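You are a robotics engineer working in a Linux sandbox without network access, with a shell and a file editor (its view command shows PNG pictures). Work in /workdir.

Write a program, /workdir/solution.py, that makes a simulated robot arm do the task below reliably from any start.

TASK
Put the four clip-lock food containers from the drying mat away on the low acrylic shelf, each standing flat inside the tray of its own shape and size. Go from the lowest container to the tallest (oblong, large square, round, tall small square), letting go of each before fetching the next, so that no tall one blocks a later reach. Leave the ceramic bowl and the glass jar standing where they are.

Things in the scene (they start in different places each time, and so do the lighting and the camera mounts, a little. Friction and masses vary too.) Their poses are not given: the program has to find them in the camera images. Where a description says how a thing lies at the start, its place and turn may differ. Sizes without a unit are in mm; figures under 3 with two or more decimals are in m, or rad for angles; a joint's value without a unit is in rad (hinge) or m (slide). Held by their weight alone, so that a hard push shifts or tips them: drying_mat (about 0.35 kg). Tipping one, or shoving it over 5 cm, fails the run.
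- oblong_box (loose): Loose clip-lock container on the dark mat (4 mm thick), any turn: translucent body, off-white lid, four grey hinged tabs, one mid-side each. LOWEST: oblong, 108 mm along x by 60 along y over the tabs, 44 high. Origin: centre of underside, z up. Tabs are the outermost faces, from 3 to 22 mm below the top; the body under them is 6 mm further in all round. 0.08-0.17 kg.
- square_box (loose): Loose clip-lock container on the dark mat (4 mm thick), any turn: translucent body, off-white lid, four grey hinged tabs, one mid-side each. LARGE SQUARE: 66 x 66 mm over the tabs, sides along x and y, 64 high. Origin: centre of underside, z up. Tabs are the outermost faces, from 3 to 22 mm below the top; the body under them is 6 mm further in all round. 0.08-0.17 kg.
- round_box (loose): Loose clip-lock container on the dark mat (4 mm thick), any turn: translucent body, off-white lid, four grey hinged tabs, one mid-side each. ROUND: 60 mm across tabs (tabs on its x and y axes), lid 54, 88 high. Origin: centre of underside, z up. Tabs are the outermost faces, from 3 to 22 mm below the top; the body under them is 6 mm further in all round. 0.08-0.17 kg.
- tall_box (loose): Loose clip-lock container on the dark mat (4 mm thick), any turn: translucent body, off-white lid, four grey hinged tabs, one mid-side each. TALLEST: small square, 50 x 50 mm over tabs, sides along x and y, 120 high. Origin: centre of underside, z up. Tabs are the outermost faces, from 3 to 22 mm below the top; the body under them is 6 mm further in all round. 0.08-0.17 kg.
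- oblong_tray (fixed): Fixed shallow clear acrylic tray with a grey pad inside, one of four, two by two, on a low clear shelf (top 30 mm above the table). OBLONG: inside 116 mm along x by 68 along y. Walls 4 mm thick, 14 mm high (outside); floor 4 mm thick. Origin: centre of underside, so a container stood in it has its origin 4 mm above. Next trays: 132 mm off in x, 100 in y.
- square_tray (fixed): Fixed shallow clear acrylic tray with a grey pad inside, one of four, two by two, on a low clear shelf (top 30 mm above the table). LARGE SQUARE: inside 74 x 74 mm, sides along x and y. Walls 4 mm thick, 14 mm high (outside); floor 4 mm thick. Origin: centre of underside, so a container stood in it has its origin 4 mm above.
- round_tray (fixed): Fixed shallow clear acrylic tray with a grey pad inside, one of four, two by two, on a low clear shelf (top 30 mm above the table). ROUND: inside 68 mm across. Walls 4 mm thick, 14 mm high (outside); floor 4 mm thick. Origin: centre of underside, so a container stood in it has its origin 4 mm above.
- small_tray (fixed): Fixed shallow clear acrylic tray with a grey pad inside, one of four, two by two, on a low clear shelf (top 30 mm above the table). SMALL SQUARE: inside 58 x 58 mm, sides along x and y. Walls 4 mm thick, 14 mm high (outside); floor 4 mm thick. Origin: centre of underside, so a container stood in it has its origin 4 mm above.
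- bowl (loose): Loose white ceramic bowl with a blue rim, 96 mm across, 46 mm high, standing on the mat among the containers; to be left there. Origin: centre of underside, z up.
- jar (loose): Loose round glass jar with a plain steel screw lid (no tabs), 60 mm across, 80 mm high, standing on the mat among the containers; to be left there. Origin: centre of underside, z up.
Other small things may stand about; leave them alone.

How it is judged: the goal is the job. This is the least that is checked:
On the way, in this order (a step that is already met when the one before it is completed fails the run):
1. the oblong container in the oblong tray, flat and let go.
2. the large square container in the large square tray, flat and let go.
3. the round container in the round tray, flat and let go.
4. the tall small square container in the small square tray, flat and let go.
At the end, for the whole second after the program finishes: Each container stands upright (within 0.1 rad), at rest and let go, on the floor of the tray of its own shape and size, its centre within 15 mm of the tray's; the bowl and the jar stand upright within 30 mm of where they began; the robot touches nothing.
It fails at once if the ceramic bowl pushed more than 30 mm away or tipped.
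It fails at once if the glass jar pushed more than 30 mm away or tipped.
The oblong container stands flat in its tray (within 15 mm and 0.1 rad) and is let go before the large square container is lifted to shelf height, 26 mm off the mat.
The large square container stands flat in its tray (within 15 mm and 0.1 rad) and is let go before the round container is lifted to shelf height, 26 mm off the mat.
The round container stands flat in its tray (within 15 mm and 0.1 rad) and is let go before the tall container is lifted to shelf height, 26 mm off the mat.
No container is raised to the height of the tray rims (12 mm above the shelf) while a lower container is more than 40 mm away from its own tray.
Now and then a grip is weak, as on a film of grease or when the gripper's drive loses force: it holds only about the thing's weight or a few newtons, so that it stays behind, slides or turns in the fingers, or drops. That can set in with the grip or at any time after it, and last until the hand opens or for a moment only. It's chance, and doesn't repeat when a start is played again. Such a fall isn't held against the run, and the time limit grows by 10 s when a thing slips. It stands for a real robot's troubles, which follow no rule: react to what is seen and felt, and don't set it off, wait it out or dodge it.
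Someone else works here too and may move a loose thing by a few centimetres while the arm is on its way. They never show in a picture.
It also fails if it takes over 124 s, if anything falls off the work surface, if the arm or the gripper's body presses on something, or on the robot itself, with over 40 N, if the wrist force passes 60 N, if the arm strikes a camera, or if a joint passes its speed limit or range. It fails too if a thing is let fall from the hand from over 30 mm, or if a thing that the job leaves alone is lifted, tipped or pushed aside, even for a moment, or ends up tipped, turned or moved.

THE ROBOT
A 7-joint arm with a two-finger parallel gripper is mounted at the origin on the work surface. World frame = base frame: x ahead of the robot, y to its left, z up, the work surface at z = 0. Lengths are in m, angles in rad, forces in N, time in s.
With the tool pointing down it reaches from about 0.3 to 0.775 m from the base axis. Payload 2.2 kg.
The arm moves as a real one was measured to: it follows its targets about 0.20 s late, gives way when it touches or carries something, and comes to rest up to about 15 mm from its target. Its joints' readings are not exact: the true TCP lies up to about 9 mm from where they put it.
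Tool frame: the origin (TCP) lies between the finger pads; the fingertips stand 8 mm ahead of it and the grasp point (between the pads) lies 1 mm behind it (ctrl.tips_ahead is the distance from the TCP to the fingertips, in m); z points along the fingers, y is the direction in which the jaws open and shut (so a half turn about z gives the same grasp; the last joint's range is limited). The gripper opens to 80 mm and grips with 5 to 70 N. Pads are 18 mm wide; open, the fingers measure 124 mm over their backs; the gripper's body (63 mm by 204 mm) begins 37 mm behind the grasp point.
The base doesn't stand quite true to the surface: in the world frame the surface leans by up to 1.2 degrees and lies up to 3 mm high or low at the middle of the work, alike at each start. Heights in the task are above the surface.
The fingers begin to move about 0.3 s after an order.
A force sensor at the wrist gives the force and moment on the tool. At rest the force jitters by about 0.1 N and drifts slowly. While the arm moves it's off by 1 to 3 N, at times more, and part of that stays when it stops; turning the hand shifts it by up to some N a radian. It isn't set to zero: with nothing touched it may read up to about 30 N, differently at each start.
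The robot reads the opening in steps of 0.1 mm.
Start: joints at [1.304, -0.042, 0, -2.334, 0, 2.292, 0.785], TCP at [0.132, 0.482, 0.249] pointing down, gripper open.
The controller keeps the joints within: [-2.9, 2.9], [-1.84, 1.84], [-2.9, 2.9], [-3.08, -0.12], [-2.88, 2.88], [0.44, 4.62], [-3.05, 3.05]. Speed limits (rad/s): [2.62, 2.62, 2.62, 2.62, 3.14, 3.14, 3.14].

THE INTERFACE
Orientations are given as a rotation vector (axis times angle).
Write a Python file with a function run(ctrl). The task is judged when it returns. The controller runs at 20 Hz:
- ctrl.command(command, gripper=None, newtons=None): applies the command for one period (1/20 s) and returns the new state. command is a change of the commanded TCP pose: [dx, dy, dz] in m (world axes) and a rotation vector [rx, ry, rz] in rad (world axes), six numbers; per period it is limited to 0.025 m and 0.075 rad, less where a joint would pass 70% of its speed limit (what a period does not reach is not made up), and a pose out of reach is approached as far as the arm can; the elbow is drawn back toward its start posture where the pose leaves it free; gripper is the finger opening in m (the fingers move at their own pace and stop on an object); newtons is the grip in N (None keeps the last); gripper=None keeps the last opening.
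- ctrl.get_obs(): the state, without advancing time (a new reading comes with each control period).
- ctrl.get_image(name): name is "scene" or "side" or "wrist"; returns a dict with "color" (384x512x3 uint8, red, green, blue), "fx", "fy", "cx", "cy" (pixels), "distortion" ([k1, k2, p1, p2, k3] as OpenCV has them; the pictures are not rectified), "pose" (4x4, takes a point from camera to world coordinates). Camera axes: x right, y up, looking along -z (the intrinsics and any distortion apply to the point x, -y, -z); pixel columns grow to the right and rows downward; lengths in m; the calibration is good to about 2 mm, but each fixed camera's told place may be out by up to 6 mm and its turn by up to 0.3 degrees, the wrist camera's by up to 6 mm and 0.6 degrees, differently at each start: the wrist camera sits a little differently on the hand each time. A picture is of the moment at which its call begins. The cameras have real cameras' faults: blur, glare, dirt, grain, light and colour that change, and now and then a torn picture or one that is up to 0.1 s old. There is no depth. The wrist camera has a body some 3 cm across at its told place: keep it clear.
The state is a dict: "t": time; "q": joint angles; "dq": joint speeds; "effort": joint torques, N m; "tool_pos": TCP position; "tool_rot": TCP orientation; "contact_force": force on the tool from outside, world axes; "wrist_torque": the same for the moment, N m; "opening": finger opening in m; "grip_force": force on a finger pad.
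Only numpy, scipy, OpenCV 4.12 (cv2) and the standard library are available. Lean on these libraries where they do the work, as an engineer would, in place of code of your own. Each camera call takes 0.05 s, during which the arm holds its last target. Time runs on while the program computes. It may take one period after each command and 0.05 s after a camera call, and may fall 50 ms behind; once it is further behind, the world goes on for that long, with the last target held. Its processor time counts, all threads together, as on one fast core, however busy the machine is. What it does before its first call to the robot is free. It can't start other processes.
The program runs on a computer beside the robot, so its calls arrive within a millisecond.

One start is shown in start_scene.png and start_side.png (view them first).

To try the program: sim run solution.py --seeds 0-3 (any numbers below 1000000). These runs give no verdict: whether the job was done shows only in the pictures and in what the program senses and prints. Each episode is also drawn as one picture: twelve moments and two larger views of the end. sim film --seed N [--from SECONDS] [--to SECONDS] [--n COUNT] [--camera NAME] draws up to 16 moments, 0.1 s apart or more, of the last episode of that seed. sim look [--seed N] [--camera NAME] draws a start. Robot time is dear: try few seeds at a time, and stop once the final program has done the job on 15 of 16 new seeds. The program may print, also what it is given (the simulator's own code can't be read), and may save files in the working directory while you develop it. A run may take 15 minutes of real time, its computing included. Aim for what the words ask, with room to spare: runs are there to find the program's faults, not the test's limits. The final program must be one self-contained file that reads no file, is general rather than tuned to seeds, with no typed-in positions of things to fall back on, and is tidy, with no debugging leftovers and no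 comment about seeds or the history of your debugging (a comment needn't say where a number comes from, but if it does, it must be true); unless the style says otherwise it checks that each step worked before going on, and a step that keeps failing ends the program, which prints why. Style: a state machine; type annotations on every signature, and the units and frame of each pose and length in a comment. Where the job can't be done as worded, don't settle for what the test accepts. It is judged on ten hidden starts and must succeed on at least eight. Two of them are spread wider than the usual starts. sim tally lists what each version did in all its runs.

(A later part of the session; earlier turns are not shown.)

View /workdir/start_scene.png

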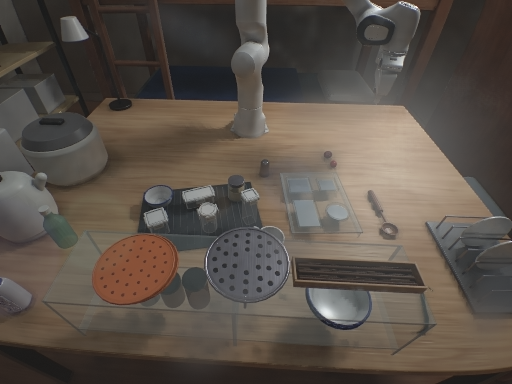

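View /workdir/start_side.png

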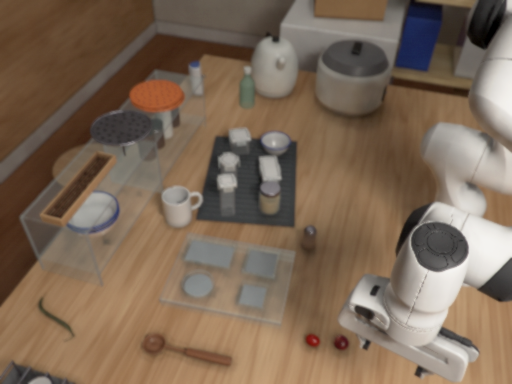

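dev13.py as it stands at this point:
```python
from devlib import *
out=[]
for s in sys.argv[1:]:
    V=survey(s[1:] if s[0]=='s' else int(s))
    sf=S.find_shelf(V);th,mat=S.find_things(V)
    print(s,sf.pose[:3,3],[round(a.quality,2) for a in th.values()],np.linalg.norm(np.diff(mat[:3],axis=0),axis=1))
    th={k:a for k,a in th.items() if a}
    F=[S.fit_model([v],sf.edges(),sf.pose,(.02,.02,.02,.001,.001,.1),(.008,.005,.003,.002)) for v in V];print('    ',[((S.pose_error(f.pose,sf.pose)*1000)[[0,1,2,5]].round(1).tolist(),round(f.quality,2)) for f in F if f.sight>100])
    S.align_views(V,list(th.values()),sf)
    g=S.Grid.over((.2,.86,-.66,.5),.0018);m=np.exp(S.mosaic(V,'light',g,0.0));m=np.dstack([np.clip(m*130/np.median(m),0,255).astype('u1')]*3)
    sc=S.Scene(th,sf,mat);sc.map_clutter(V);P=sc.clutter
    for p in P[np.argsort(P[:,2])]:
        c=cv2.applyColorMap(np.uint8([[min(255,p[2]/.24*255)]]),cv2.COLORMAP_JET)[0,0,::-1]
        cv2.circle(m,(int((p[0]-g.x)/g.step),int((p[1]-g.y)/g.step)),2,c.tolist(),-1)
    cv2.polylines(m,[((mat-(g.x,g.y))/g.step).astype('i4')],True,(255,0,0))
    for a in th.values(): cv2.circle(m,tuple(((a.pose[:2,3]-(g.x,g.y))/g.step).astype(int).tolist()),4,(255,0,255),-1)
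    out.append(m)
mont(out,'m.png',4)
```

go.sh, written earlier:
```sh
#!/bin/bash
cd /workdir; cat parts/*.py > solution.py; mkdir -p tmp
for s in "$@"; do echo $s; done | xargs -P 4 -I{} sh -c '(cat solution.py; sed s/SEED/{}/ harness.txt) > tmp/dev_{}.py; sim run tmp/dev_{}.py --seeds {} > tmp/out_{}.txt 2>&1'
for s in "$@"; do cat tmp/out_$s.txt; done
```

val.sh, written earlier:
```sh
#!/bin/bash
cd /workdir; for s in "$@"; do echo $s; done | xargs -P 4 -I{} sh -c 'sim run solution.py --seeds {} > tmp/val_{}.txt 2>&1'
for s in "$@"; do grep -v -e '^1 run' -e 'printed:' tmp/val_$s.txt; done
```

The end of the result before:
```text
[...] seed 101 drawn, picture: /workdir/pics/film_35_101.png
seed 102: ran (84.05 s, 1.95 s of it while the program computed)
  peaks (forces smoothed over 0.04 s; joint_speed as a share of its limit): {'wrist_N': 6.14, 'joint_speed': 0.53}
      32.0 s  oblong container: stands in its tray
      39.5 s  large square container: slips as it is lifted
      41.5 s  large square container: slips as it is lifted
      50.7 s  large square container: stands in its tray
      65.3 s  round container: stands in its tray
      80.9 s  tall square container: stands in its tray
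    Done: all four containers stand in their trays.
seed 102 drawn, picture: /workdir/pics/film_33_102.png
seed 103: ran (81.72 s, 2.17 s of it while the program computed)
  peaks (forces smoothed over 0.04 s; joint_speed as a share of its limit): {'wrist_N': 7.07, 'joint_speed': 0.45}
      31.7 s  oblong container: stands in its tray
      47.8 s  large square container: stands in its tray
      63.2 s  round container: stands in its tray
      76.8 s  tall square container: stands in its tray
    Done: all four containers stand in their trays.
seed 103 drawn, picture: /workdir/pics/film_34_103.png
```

```bash
cd /workdir && ./val.sh 104 105 106 107; cat > ends.py <<'E'
import sys,glob,cv2,numpy as np,re
ims=[]
for s in sys.argv[1:]:
    f=re.search(r'/workdir/pics/\S+png',open(f'tmp/val_{s}.txt').read()).group(0);im=cv2.resize(cv2.imread(f)[675:],None,fx=.75,fy=.75,interpolation=cv2.INTER_AREA);cv2.putText(im,s,(380,25),0,.8,(0,255,255),2);ims.append(im)
cv2.imwrite('m.png',np.vstack([np.hstack(ims[i:i+2]) for i in range(0,len(ims),2)]))
E
python3 ends.py 100 101 102 103 104 105 106 107
```

View /workdir/m.png

```text
seed 104: ran (90.02 s, 1.92 s of it while the program computed)
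  peaks (forces smoothed over 0.04 s; joint_speed as a share of its limit): {'wrist_N': 6.1, 'joint_speed': 0.45}
      24.8 s  oblong container: slips as it is lifted
      34.3 s  oblong container: stands in its tray
      43.0 s  large square container: slips as it is lifted
      52.8 s  large square container: stands in its tray
      70.6 s  round container: stands in its tray
      86.8 s  tall square container: stands in its tray
    Done: all four containers stand in their trays.
seed 104 drawn, picture: /workdir/pics/film_37_104.png
seed 105: ran (93.28 s, 2.03 s of it while the program computed)
  peaks (forces smoothed over 0.04 s; joint_speed as a share of its limit): {'wrist_N': 7.69, 'joint_speed': 0.47}
      34.6 s  oblong container: stands in its tray
      51.8 s  large square container: stands in its tray
      60.9 s  round container: slips as it is lifted
      72.3 s  round container: stands in its tray
      89.0 s  tall square container: stands in its tray
    Done: all four containers stand in their trays.
seed 105 drawn, picture: /workdir/pics/film_38_105.png
seed 106: ran (85.04 s, 2.19 s of it while the program computed)
  peaks (forces smoothed over 0.04 s; joint_speed as a share of its limit): {'wrist_N': 6.5, 'joint_speed': 0.52}
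      32.2 s  oblong container: stands in its tray
      50.8 s  large square container: stands in its tray
      67.1 s  round container: stands in its tray
      81.8 s  tall square container: stands in its tray
    Done: all four containers stand in their trays.
seed 106 drawn, picture: /workdir/pics/film_39_106.png
seed 107: ran (78.86 s, 2.01 s of it while the program computed)
  peaks (forces smoothed over 0.04 s; joint_speed as a share of its limit): {'wrist_N': 7.36, 'joint_speed': 0.48}
      31.5 s  oblong container: stands in its tray
      46.8 s  large square container: stands in its tray
      61.6 s  round container: stands in its tray
      75.7 s  tall square container: stands in its tray
    Done: all four containers stand in their trays.
seed 107 drawn, picture: /workdir/pics/film_40_107.png
```

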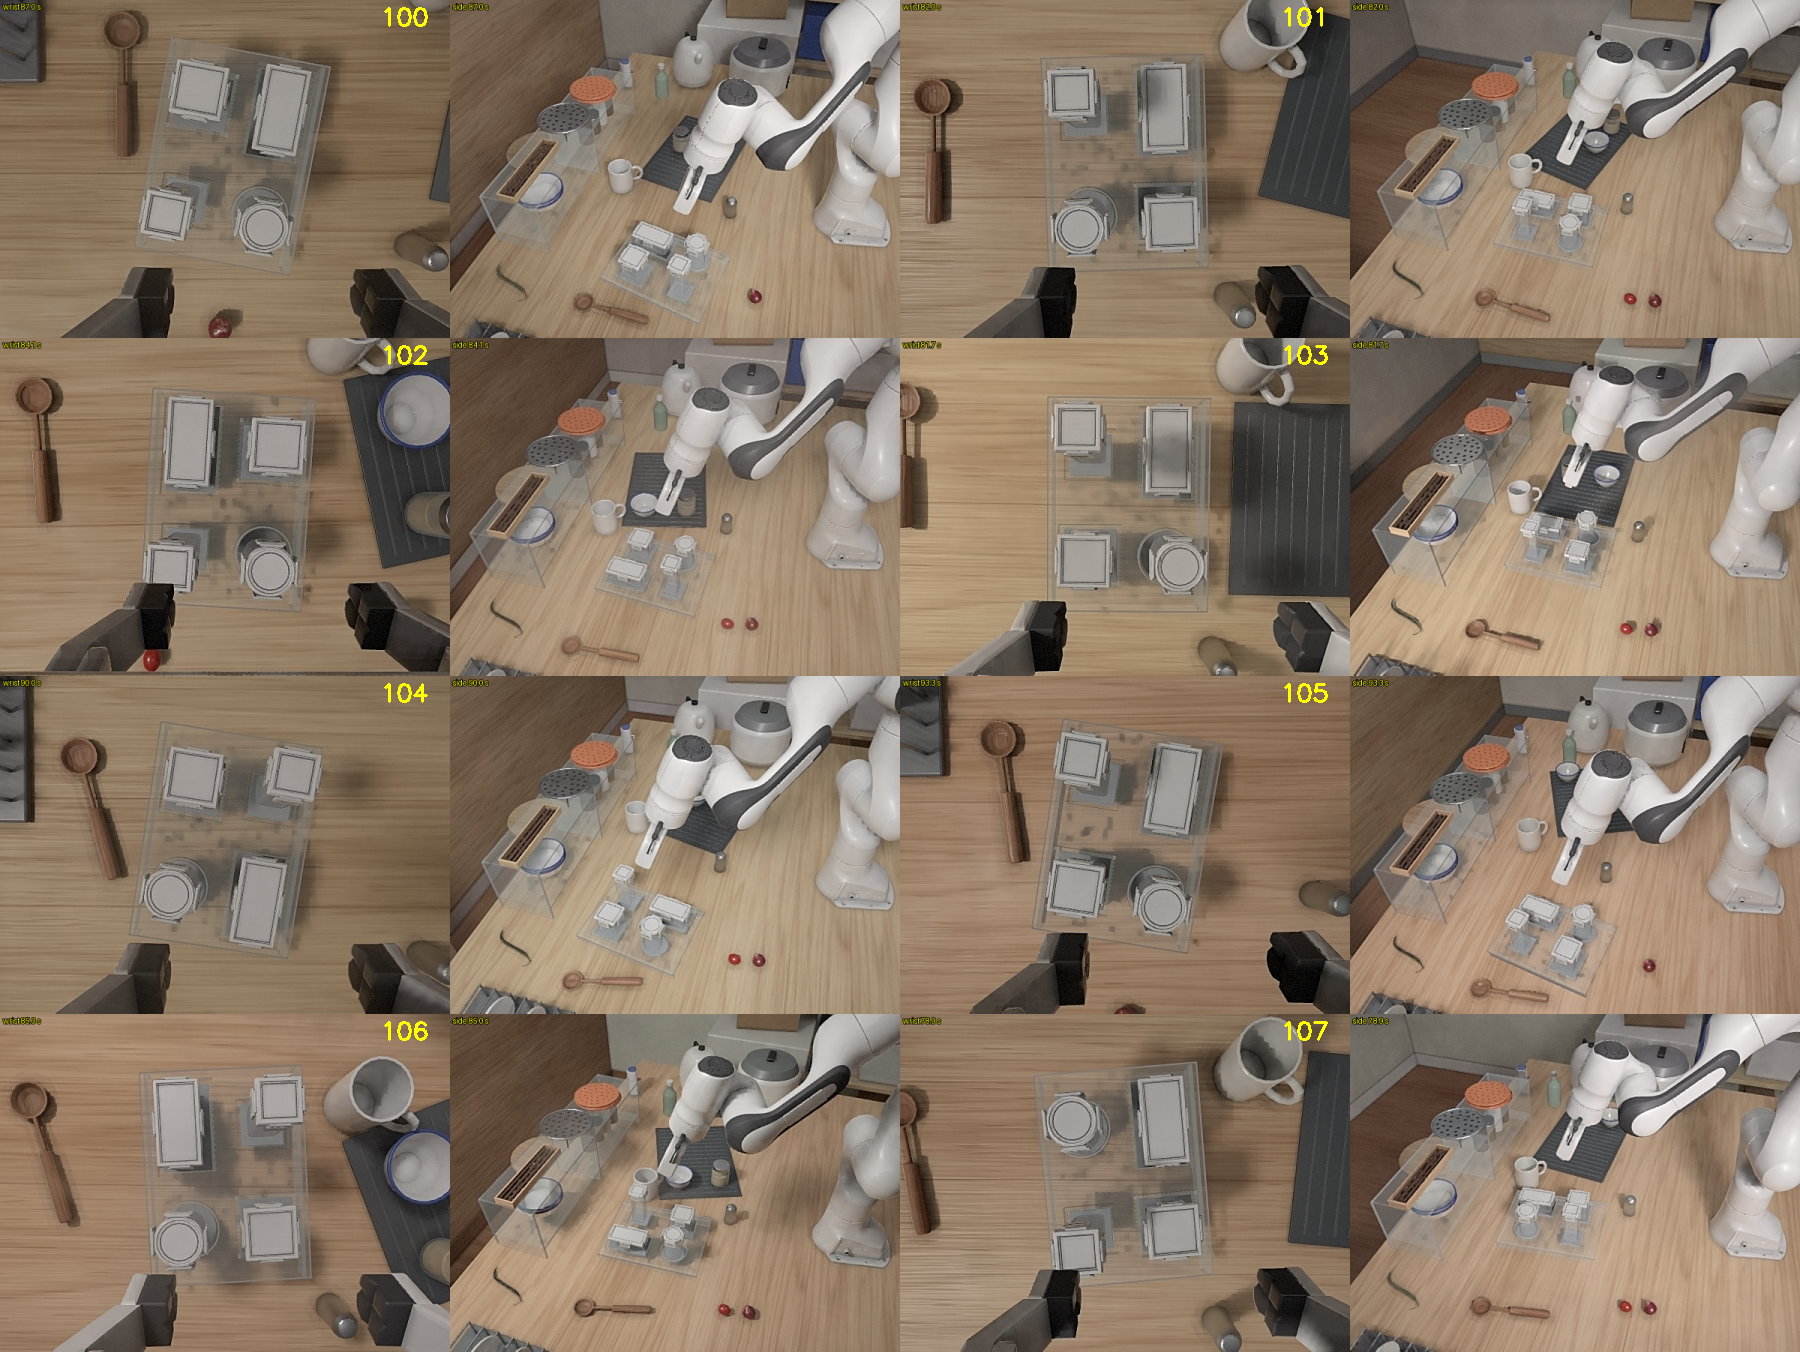

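```bash
cd /workdir && ./val.sh 108 109 110 111
```

```text
seed 108: ran (77.34 s, 1.84 s of it while the program computed)
  peaks (forces smoothed over 0.04 s; joint_speed as a share of its limit): {'wrist_N': 6.23, 'joint_speed': 0.49}
      31.0 s  oblong container: stands in its tray
      47.8 s  large square container: stands in its tray
      61.0 s  round container: stands in its tray
      74.1 s  tall square container: stands in its tray
    Done: all four containers stand in their trays.
seed 108 drawn, picture: /workdir/pics/film_44_108.png
seed 109: ran (91.67 s, 1.88 s of it while the program computed)
  peaks (forces smoothed over 0.04 s; joint_speed as a share of its limit): {'wrist_N': 5.71, 'joint_speed': 0.52}
      42.6 s  oblong container: stands in its tray
      56.8 s  large square container: stands in its tray
      73.4 s  round container: stands in its tray
      88.5 s  tall square container: stands in its tray
    Done: all four containers stand in their trays.
seed 109 drawn, picture: /workdir/pics/film_42_109.png
seed 110: ran (79.29 s, 1.94 s of it while the program computed)
  peaks (forces smoothed over 0.04 s; joint_speed as a share of its limit): {'wrist_N': 7.31, 'joint_speed': 0.52}
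      32.7 s  oblong container: stands in its tray
      47.4 s  large square container: stands in its tray
      61.3 s  round container: stands in its tray
      76.1 s  tall square container: stands in its tray
    Done: all four containers stand in their trays.
seed 110 drawn, picture: /workdir/pics/film_41_110.png
seed 111: ran (88.11 s, 1.91 s of it while the program computed)
  peaks (forces smoothed over 0.04 s; joint_speed as a share of its limit): {'wrist_N': 6.46, 'joint_speed': 0.48}
      33.2 s  oblong container: stands in its tray
      48.2 s  large square container: stands in its tray
      65.5 s  round container: stands in its tray
      83.6 s  tall square container: stands in its tray
    Done: all four containers stand in their trays.
seed 111 drawn, picture: /workdir/pics/film_43_111.png
```

```bash
cd /workdir && ./val.sh 112 113 114 115; python3 ends.py 108 109 110 111 112 113 114 115; sim tally | tail -14
```

View /workdir/m.png

```text
seed 112: ran (21.72 s, 4.42 s of it while the program computed)
  peaks (forces smoothed over 0.04 s; joint_speed as a share of its limit): {'wrist_N': 2.12, 'joint_speed': 0.45}
    Stopped in state INSPECT: the gripper has no room to take the oblong container.
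seed 112 drawn, picture: /workdir/pics/film_46_112.png
seed 113: ran (98.2 s, 2.05 s of it while the program computed)
  peaks (forces smoothed over 0.04 s; joint_speed as a share of its limit): {'wrist_N': 5.17, 'joint_speed': 0.54}
      32.1 s  oblong container: stands in its tray
      49.2 s  large square container: stands in its tray
      66.4 s  round container: stands in its tray
      86.3 s  tall square container: stopped 13 mm over the tray's floor
      88.5 s  tall square container: stopped 10 mm over the tray's floor
      90.8 s  tall square container: stopped 9 mm over the tray's floor
      92.8 s  tall square container: stopped 11 mm over the tray's floor
      94.8 s  tall square container: stopped 10 mm over the tray's floor
      96.9 s  tall square container: stopped 10 mm over the tray's floor
    Stopped in state SET_DOWN: the tall square container is not in its tray after 6 tries.
seed 113 drawn, picture: /workdir/pics/film_47_113.png
seed 114: ran (79.81 s, 1.96 s of it while the program computed)
  peaks (forces smoothed over 0.04 s; joint_speed as a share of its limit): {'wrist_N': 6.58, 'joint_speed': 0.47}
      31.0 s  oblong container: stands in its tray
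      47.5 s  large square container: stands in its tray
      62.0 s  round container: stands in its tray
      76.6 s  tall square container: stands in its tray
    Done: all four containers stand in their trays.
seed 114 drawn, picture: /workdir/pics/film_45_114.png
seed 115: ran (84.33 s, 1.98 s of it while the program computed)
  peaks (forces smoothed over 0.04 s; joint_speed as a share of its limit): {'wrist_N': 6.75, 'joint_speed': 0.45}
      31.6 s  oblong container: stands in its tray
      49.4 s  large square container: stands in its tray
      66.3 s  round container: stands in its tray
      81.1 s  tall square container: stands in its tray
    Done: all four containers stand in their trays.
seed 115 drawn, picture: /workdir/pics/film_48_115.png
versions 1-16: 21 runs
version 17, tmp/dev_0.py: 1 runs, on seeds 0; peak wrist force 6 N, highest fall 0 mm, largest shift of a thing to be left alone 0 mm
version 18, tmp/probe.py: 1 runs, on seeds 21; peak wrist force 6 N, highest fall 0 mm, largest shift of a thing to be left alone 0 mm
version 19, tmp/dev_21.py: 1 runs, on seeds 21; peak wrist force 5 N, highest fall 0 mm, largest shift of a thing to be left alone 0 mm
version 20, tmp/dev_20.py: 1 runs, on seeds 20; peak wrist force 5 N, highest fall 0 mm, largest shift of a thing to be left alone 0 mm
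version 21, tmp/dev_0.py: 1 runs, on seeds 0; peak wrist force 5 N, highest fall 0 mm, largest shift of a thing to be left alone 0 mm
version 22, tmp/dev_30.py: 1 runs, on seeds 30; peak wrist force 6 N, highest fall 0 mm, largest shift of a thing to be left alone 0 mm
version 23, tmp/dev_33.py: 1 runs, on seeds 33; peak wrist force 6 N, highest fall 0 mm, largest shift of a thing to be left alone 0 mm
version 24, tmp/dev_31.py: 1 runs, on seeds 31; peak wrist force 6 N, highest fall 0 mm, largest shift of a thing to be left alone 0 mm
version 25, tmp/dev_32.py: 1 runs, on seeds 32; peak wrist force 6 N, highest fall 0 mm, largest shift of a thing to be left alone 0 mm
version 26, tmp/dev_33.py: 1 runs, on seeds 33; peak wrist force 6 N, highest fall 0 mm, largest shift of a thing to be left alone 0 mm
version 27, tmp/dev_30.py: 1 runs, on seeds 30; peak wrist force 6 N, highest fall 65 mm, largest shift of a thing to be left alone 0 mm
version 28, solution.py as it stands: 16 runs, on seeds 100-115; peak wrist force 8 N, highest fall 0 mm, largest shift of a thing to be left alone 0 mm
```

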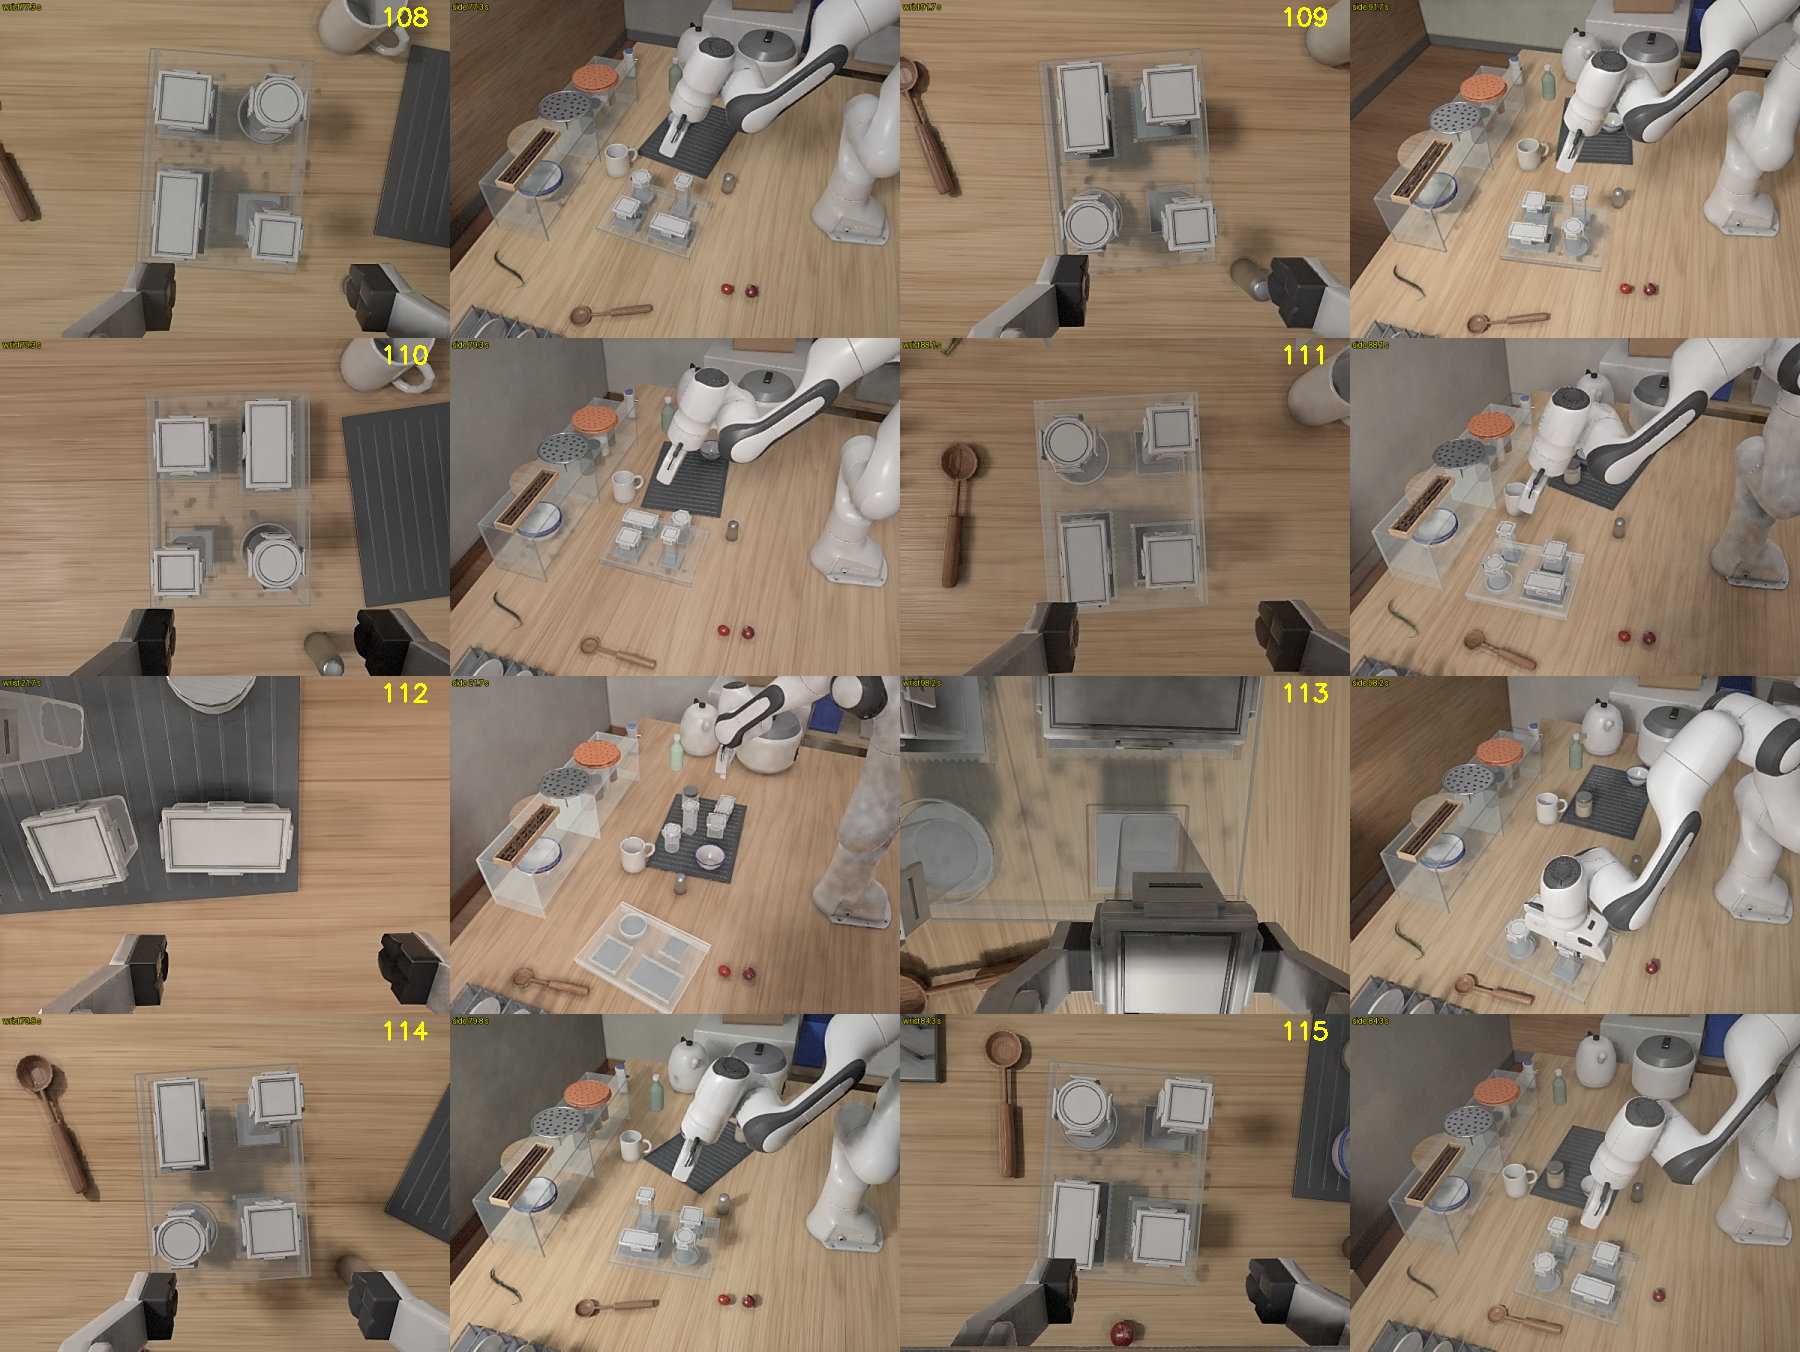

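```bash
cd /workdir && ./go.sh 112 113; python3 dev13.py 112 113
```

View /workdir/m.png

```text
seed 112: ran (21.72 s, 4.42 s of it while the program computed)
  peaks (forces smoothed over 0.04 s; joint_speed as a share of its limit): {'wrist_N': 2.13, 'joint_speed': 0.45}
  printed:
       [0.0-13.8] survey mount [-0.2 -3.3  2. ] [('tall square', [509.0, -137.0, 120.0], 1.0), ('round', [540.0, -36.0, 88.0], 0.88), ('large square', [421.0, -157.0, 64.0], 0.98), ('oblong', [418.0, -270.0, 42.0], 1.0), ('bowl', [403.0, -5.0, 46.0], 0.52), ('jar', [546.0, -262.0, 80.0], 0.69)]
    Stopped in state INSPECT: the gripper has no room to take the oblong container.
seed 112 drawn, picture: /workdir/pics/film_49_112.png
1 run
seed 113: stopped at 97.69 s: the program stopped with an error, or used up its computing time (97.69 s, 1.94 s of it while the program computed)
  peaks (forces smoothed over 0.04 s; joint_speed as a share of its limit): {'wrist_N': 6.76, 'joint_speed': 0.54}
  printed:
    Traceback (most recent call last):
      File "/workdir/tmp/dev_113.py", line 1652, in run
        _pk.dump(L, open('data/run_113.pk', 'wb'))
        ~~~~~~~~^^^^^^^^^^^^^^^^^^^^^^^^^^^^^^^^^^
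    OSError: [Errno 27] File too large
       [0.0-13.8] survey mount [-4.7 -0.7  0.7] [('tall square', [543.0, -342.0, 118.0], 1.0), ('round', [432.0, -238.0, 88.0], 0.92), ('large square', [433.0, -338.0, 63.0], 0.96), ('oblong', [553.0, -458.0, 42.0], 1.0), ('bowl', [420.0, -465.0, 44.0], 0.68), ('jar', [561.0, -209.0, 78.0], 0.61)]
       [13.8-18.2] inspect [ 551.6 -454.1   43.9] q1.00 own 1.97 yaw -1.17 lean 0.0 back 0.003 d 0.016 room [21.1][26.1]
       [18.2-21.8] approach [ 552.1 -454.    45.1] q1.00 err [ 0.6 -0.4 -0.6 -2.1 -2.2 -0.8]
       [21.8-22.6] take w 59.7 held [  3.7  -0.5 -15.1] lean -0.001
       [28.2-30.5] set_down w 59.7 held [  3.7  -0.5 -15.1] lean -0.001 off [1.  1.6 3.4] shelfmove [-0.5  4.2  0. ]
      32.6 s  oblong container: stands in its tray
       [30.5-32.6] release off [1.2 1.5 3.5] tilt 0.004 yaw 0.001 q1.00
       [32.6-36.1] inspect [ 434.6 -335.9   63.4] q1.00 own 0.85 yaw 0.85 lean 0.0 back 0.008 d 0.016 room [18.4][36.9]
       [36.1-39.9] approach [ 433.2 -334.9   65. ] q1.00 err [ 1.1 -1.2 -1.  -1.8  0.2 -2.7]
       [39.9-40.7] take w 65.6 held [  7.6  -0.8 -15.9] lean 0.001
       [45.3-47.5] set_down w 65.6 held [  7.6  -0.8 -15.9] lean 0.001 off [0.7 0.3 2.9] shelfmove [-1.2  2.4  0. ]
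      49.7 s  large square container: stands in its tray
       [47.5-49.7] release off [ 0.9 -0.2  3.1] tilt 0.007 yaw -0.014 q1.00
       [49.7-52.8] inspect [ 431.  -237.4   87. ] q0.89 own 1.24 yaw -0.33 lean 0.0 back 0.003 d 0.016 room [39.8][40.]
       [52.8-56.8] approach [ 431.  -236.    87.9] q0.91 err [ 1.6 -0.9 -0.6 -1.6  0.8 -0.3]
       [56.8-57.6] take w 59.7 held [  4.5  -0.1 -16.1] lean 0.000
       [62.6-64.8] set_down w 59.7 held [  4.5  -0.1 -16.1] lean 0.000 off [ 0.1 -0.1  2.7] shelfmove [-1.2  2.4  0. ]
      66.9 s  round container: stands in its tray
       [64.8-66.9] release off [ 0.2 -1.   1.7] tilt 0.005 yaw 0.009 q0.88
       [66.9-70.7] inspect [ 541.4 -340.7  120.1] q1.00 own 0.94 yaw -0.63 lean 0.0 back 0.003 d 0.016 room [40.][40.]
       [70.7-74.3] approach [ 542.2 -339.7  121.6] q1.00 err [ 0.  -0.  -0.7 -1.9 -1.3 -0.5]
       [74.3-75.1] take w 49.7 held [  2.6  -0.7 -14.8] lean -0.001
      86.9 s  tall square container: stopped 12 mm over the tray's floor
       [84.7-87.5] set_down w 49.7 held [  3.4  -0.8 -16.3] lean 0.092 off [ 3.8  1.9 21.2] shelfmove [-1.2  4.7  0. ]
      89.5 s  tall square container: stopped 13 mm over the tray's floor
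       [87.5-90.1] set_down w 49.7 held [  3.4  -0.8 -16.3] lean 0.092 off [ 0.2  0.1 24.4] shelfmove [-4.8  4.4  0. ]
      91.5 s  tall square container: stopped 13 mm over the tray's floor
       [90.1-92.2] set_down w 49.7 held [  3.4  -0.8 -16.3] lean 0.092 off [ 0.4  0.8 22.9] shelfmove [-6.5  4.8  0. ]
      93.6 s  tall square container: stopped 12 mm over the tray's floor
       [92.2-94.2] set_down w 49.7 held [  3.4  -0.8 -16.3] lean 0.092 off [ 0.9  1.5 22.9] shelfmove [-6.6  4.8  0. ]
      95.6 s  tall square container: stopped 10 mm over the tray's floor
       [94.2-96.3] set_down w 49.7 held [  3.4  -0.8 -16.3] lean 0.092 off [ 0.9  1.5 23.2] shelfmove [-6.5  4.7  0. ]
      97.7 s  tall square container: stopped 10 mm over the tray's floor
    Stopped in state SET_DOWN: the tall square container is not in its tray after 6 tries.
seed 113 drawn, picture: /workdir/pics/film_50_113.png
1 run
112 [0.4776 0.377  0.0362] [1.0, 0.88, 0.97, 1.0, 0.53, 0.68] [0.3931 0.2724]
     [([0.2, -0.1, 0.1, 0.3], 0.74), ([-0.0, 1.6, -0.5, -1.0], 0.54)]
Traceback (most recent call last):
  File "/workdir/dev13.py", line 4, in <module>
    V=survey(s[1:] if s[0]=='s' else int(s))
  File "/workdir/devlib.py", line 45, in survey
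    else: V=[lv(l) for l in run(s)['looks'] if l[0]=='survey'][1:]
                            ~~~^^^
  File "/workdir/devlib.py", line 36, in run
    L=pickle.load(open(f'data/run_{s}.pk','rb'));ts=np.array([x[3]['t'] for x in L['steps']])
_pickle.UnpicklingError: pickle data was truncated
```

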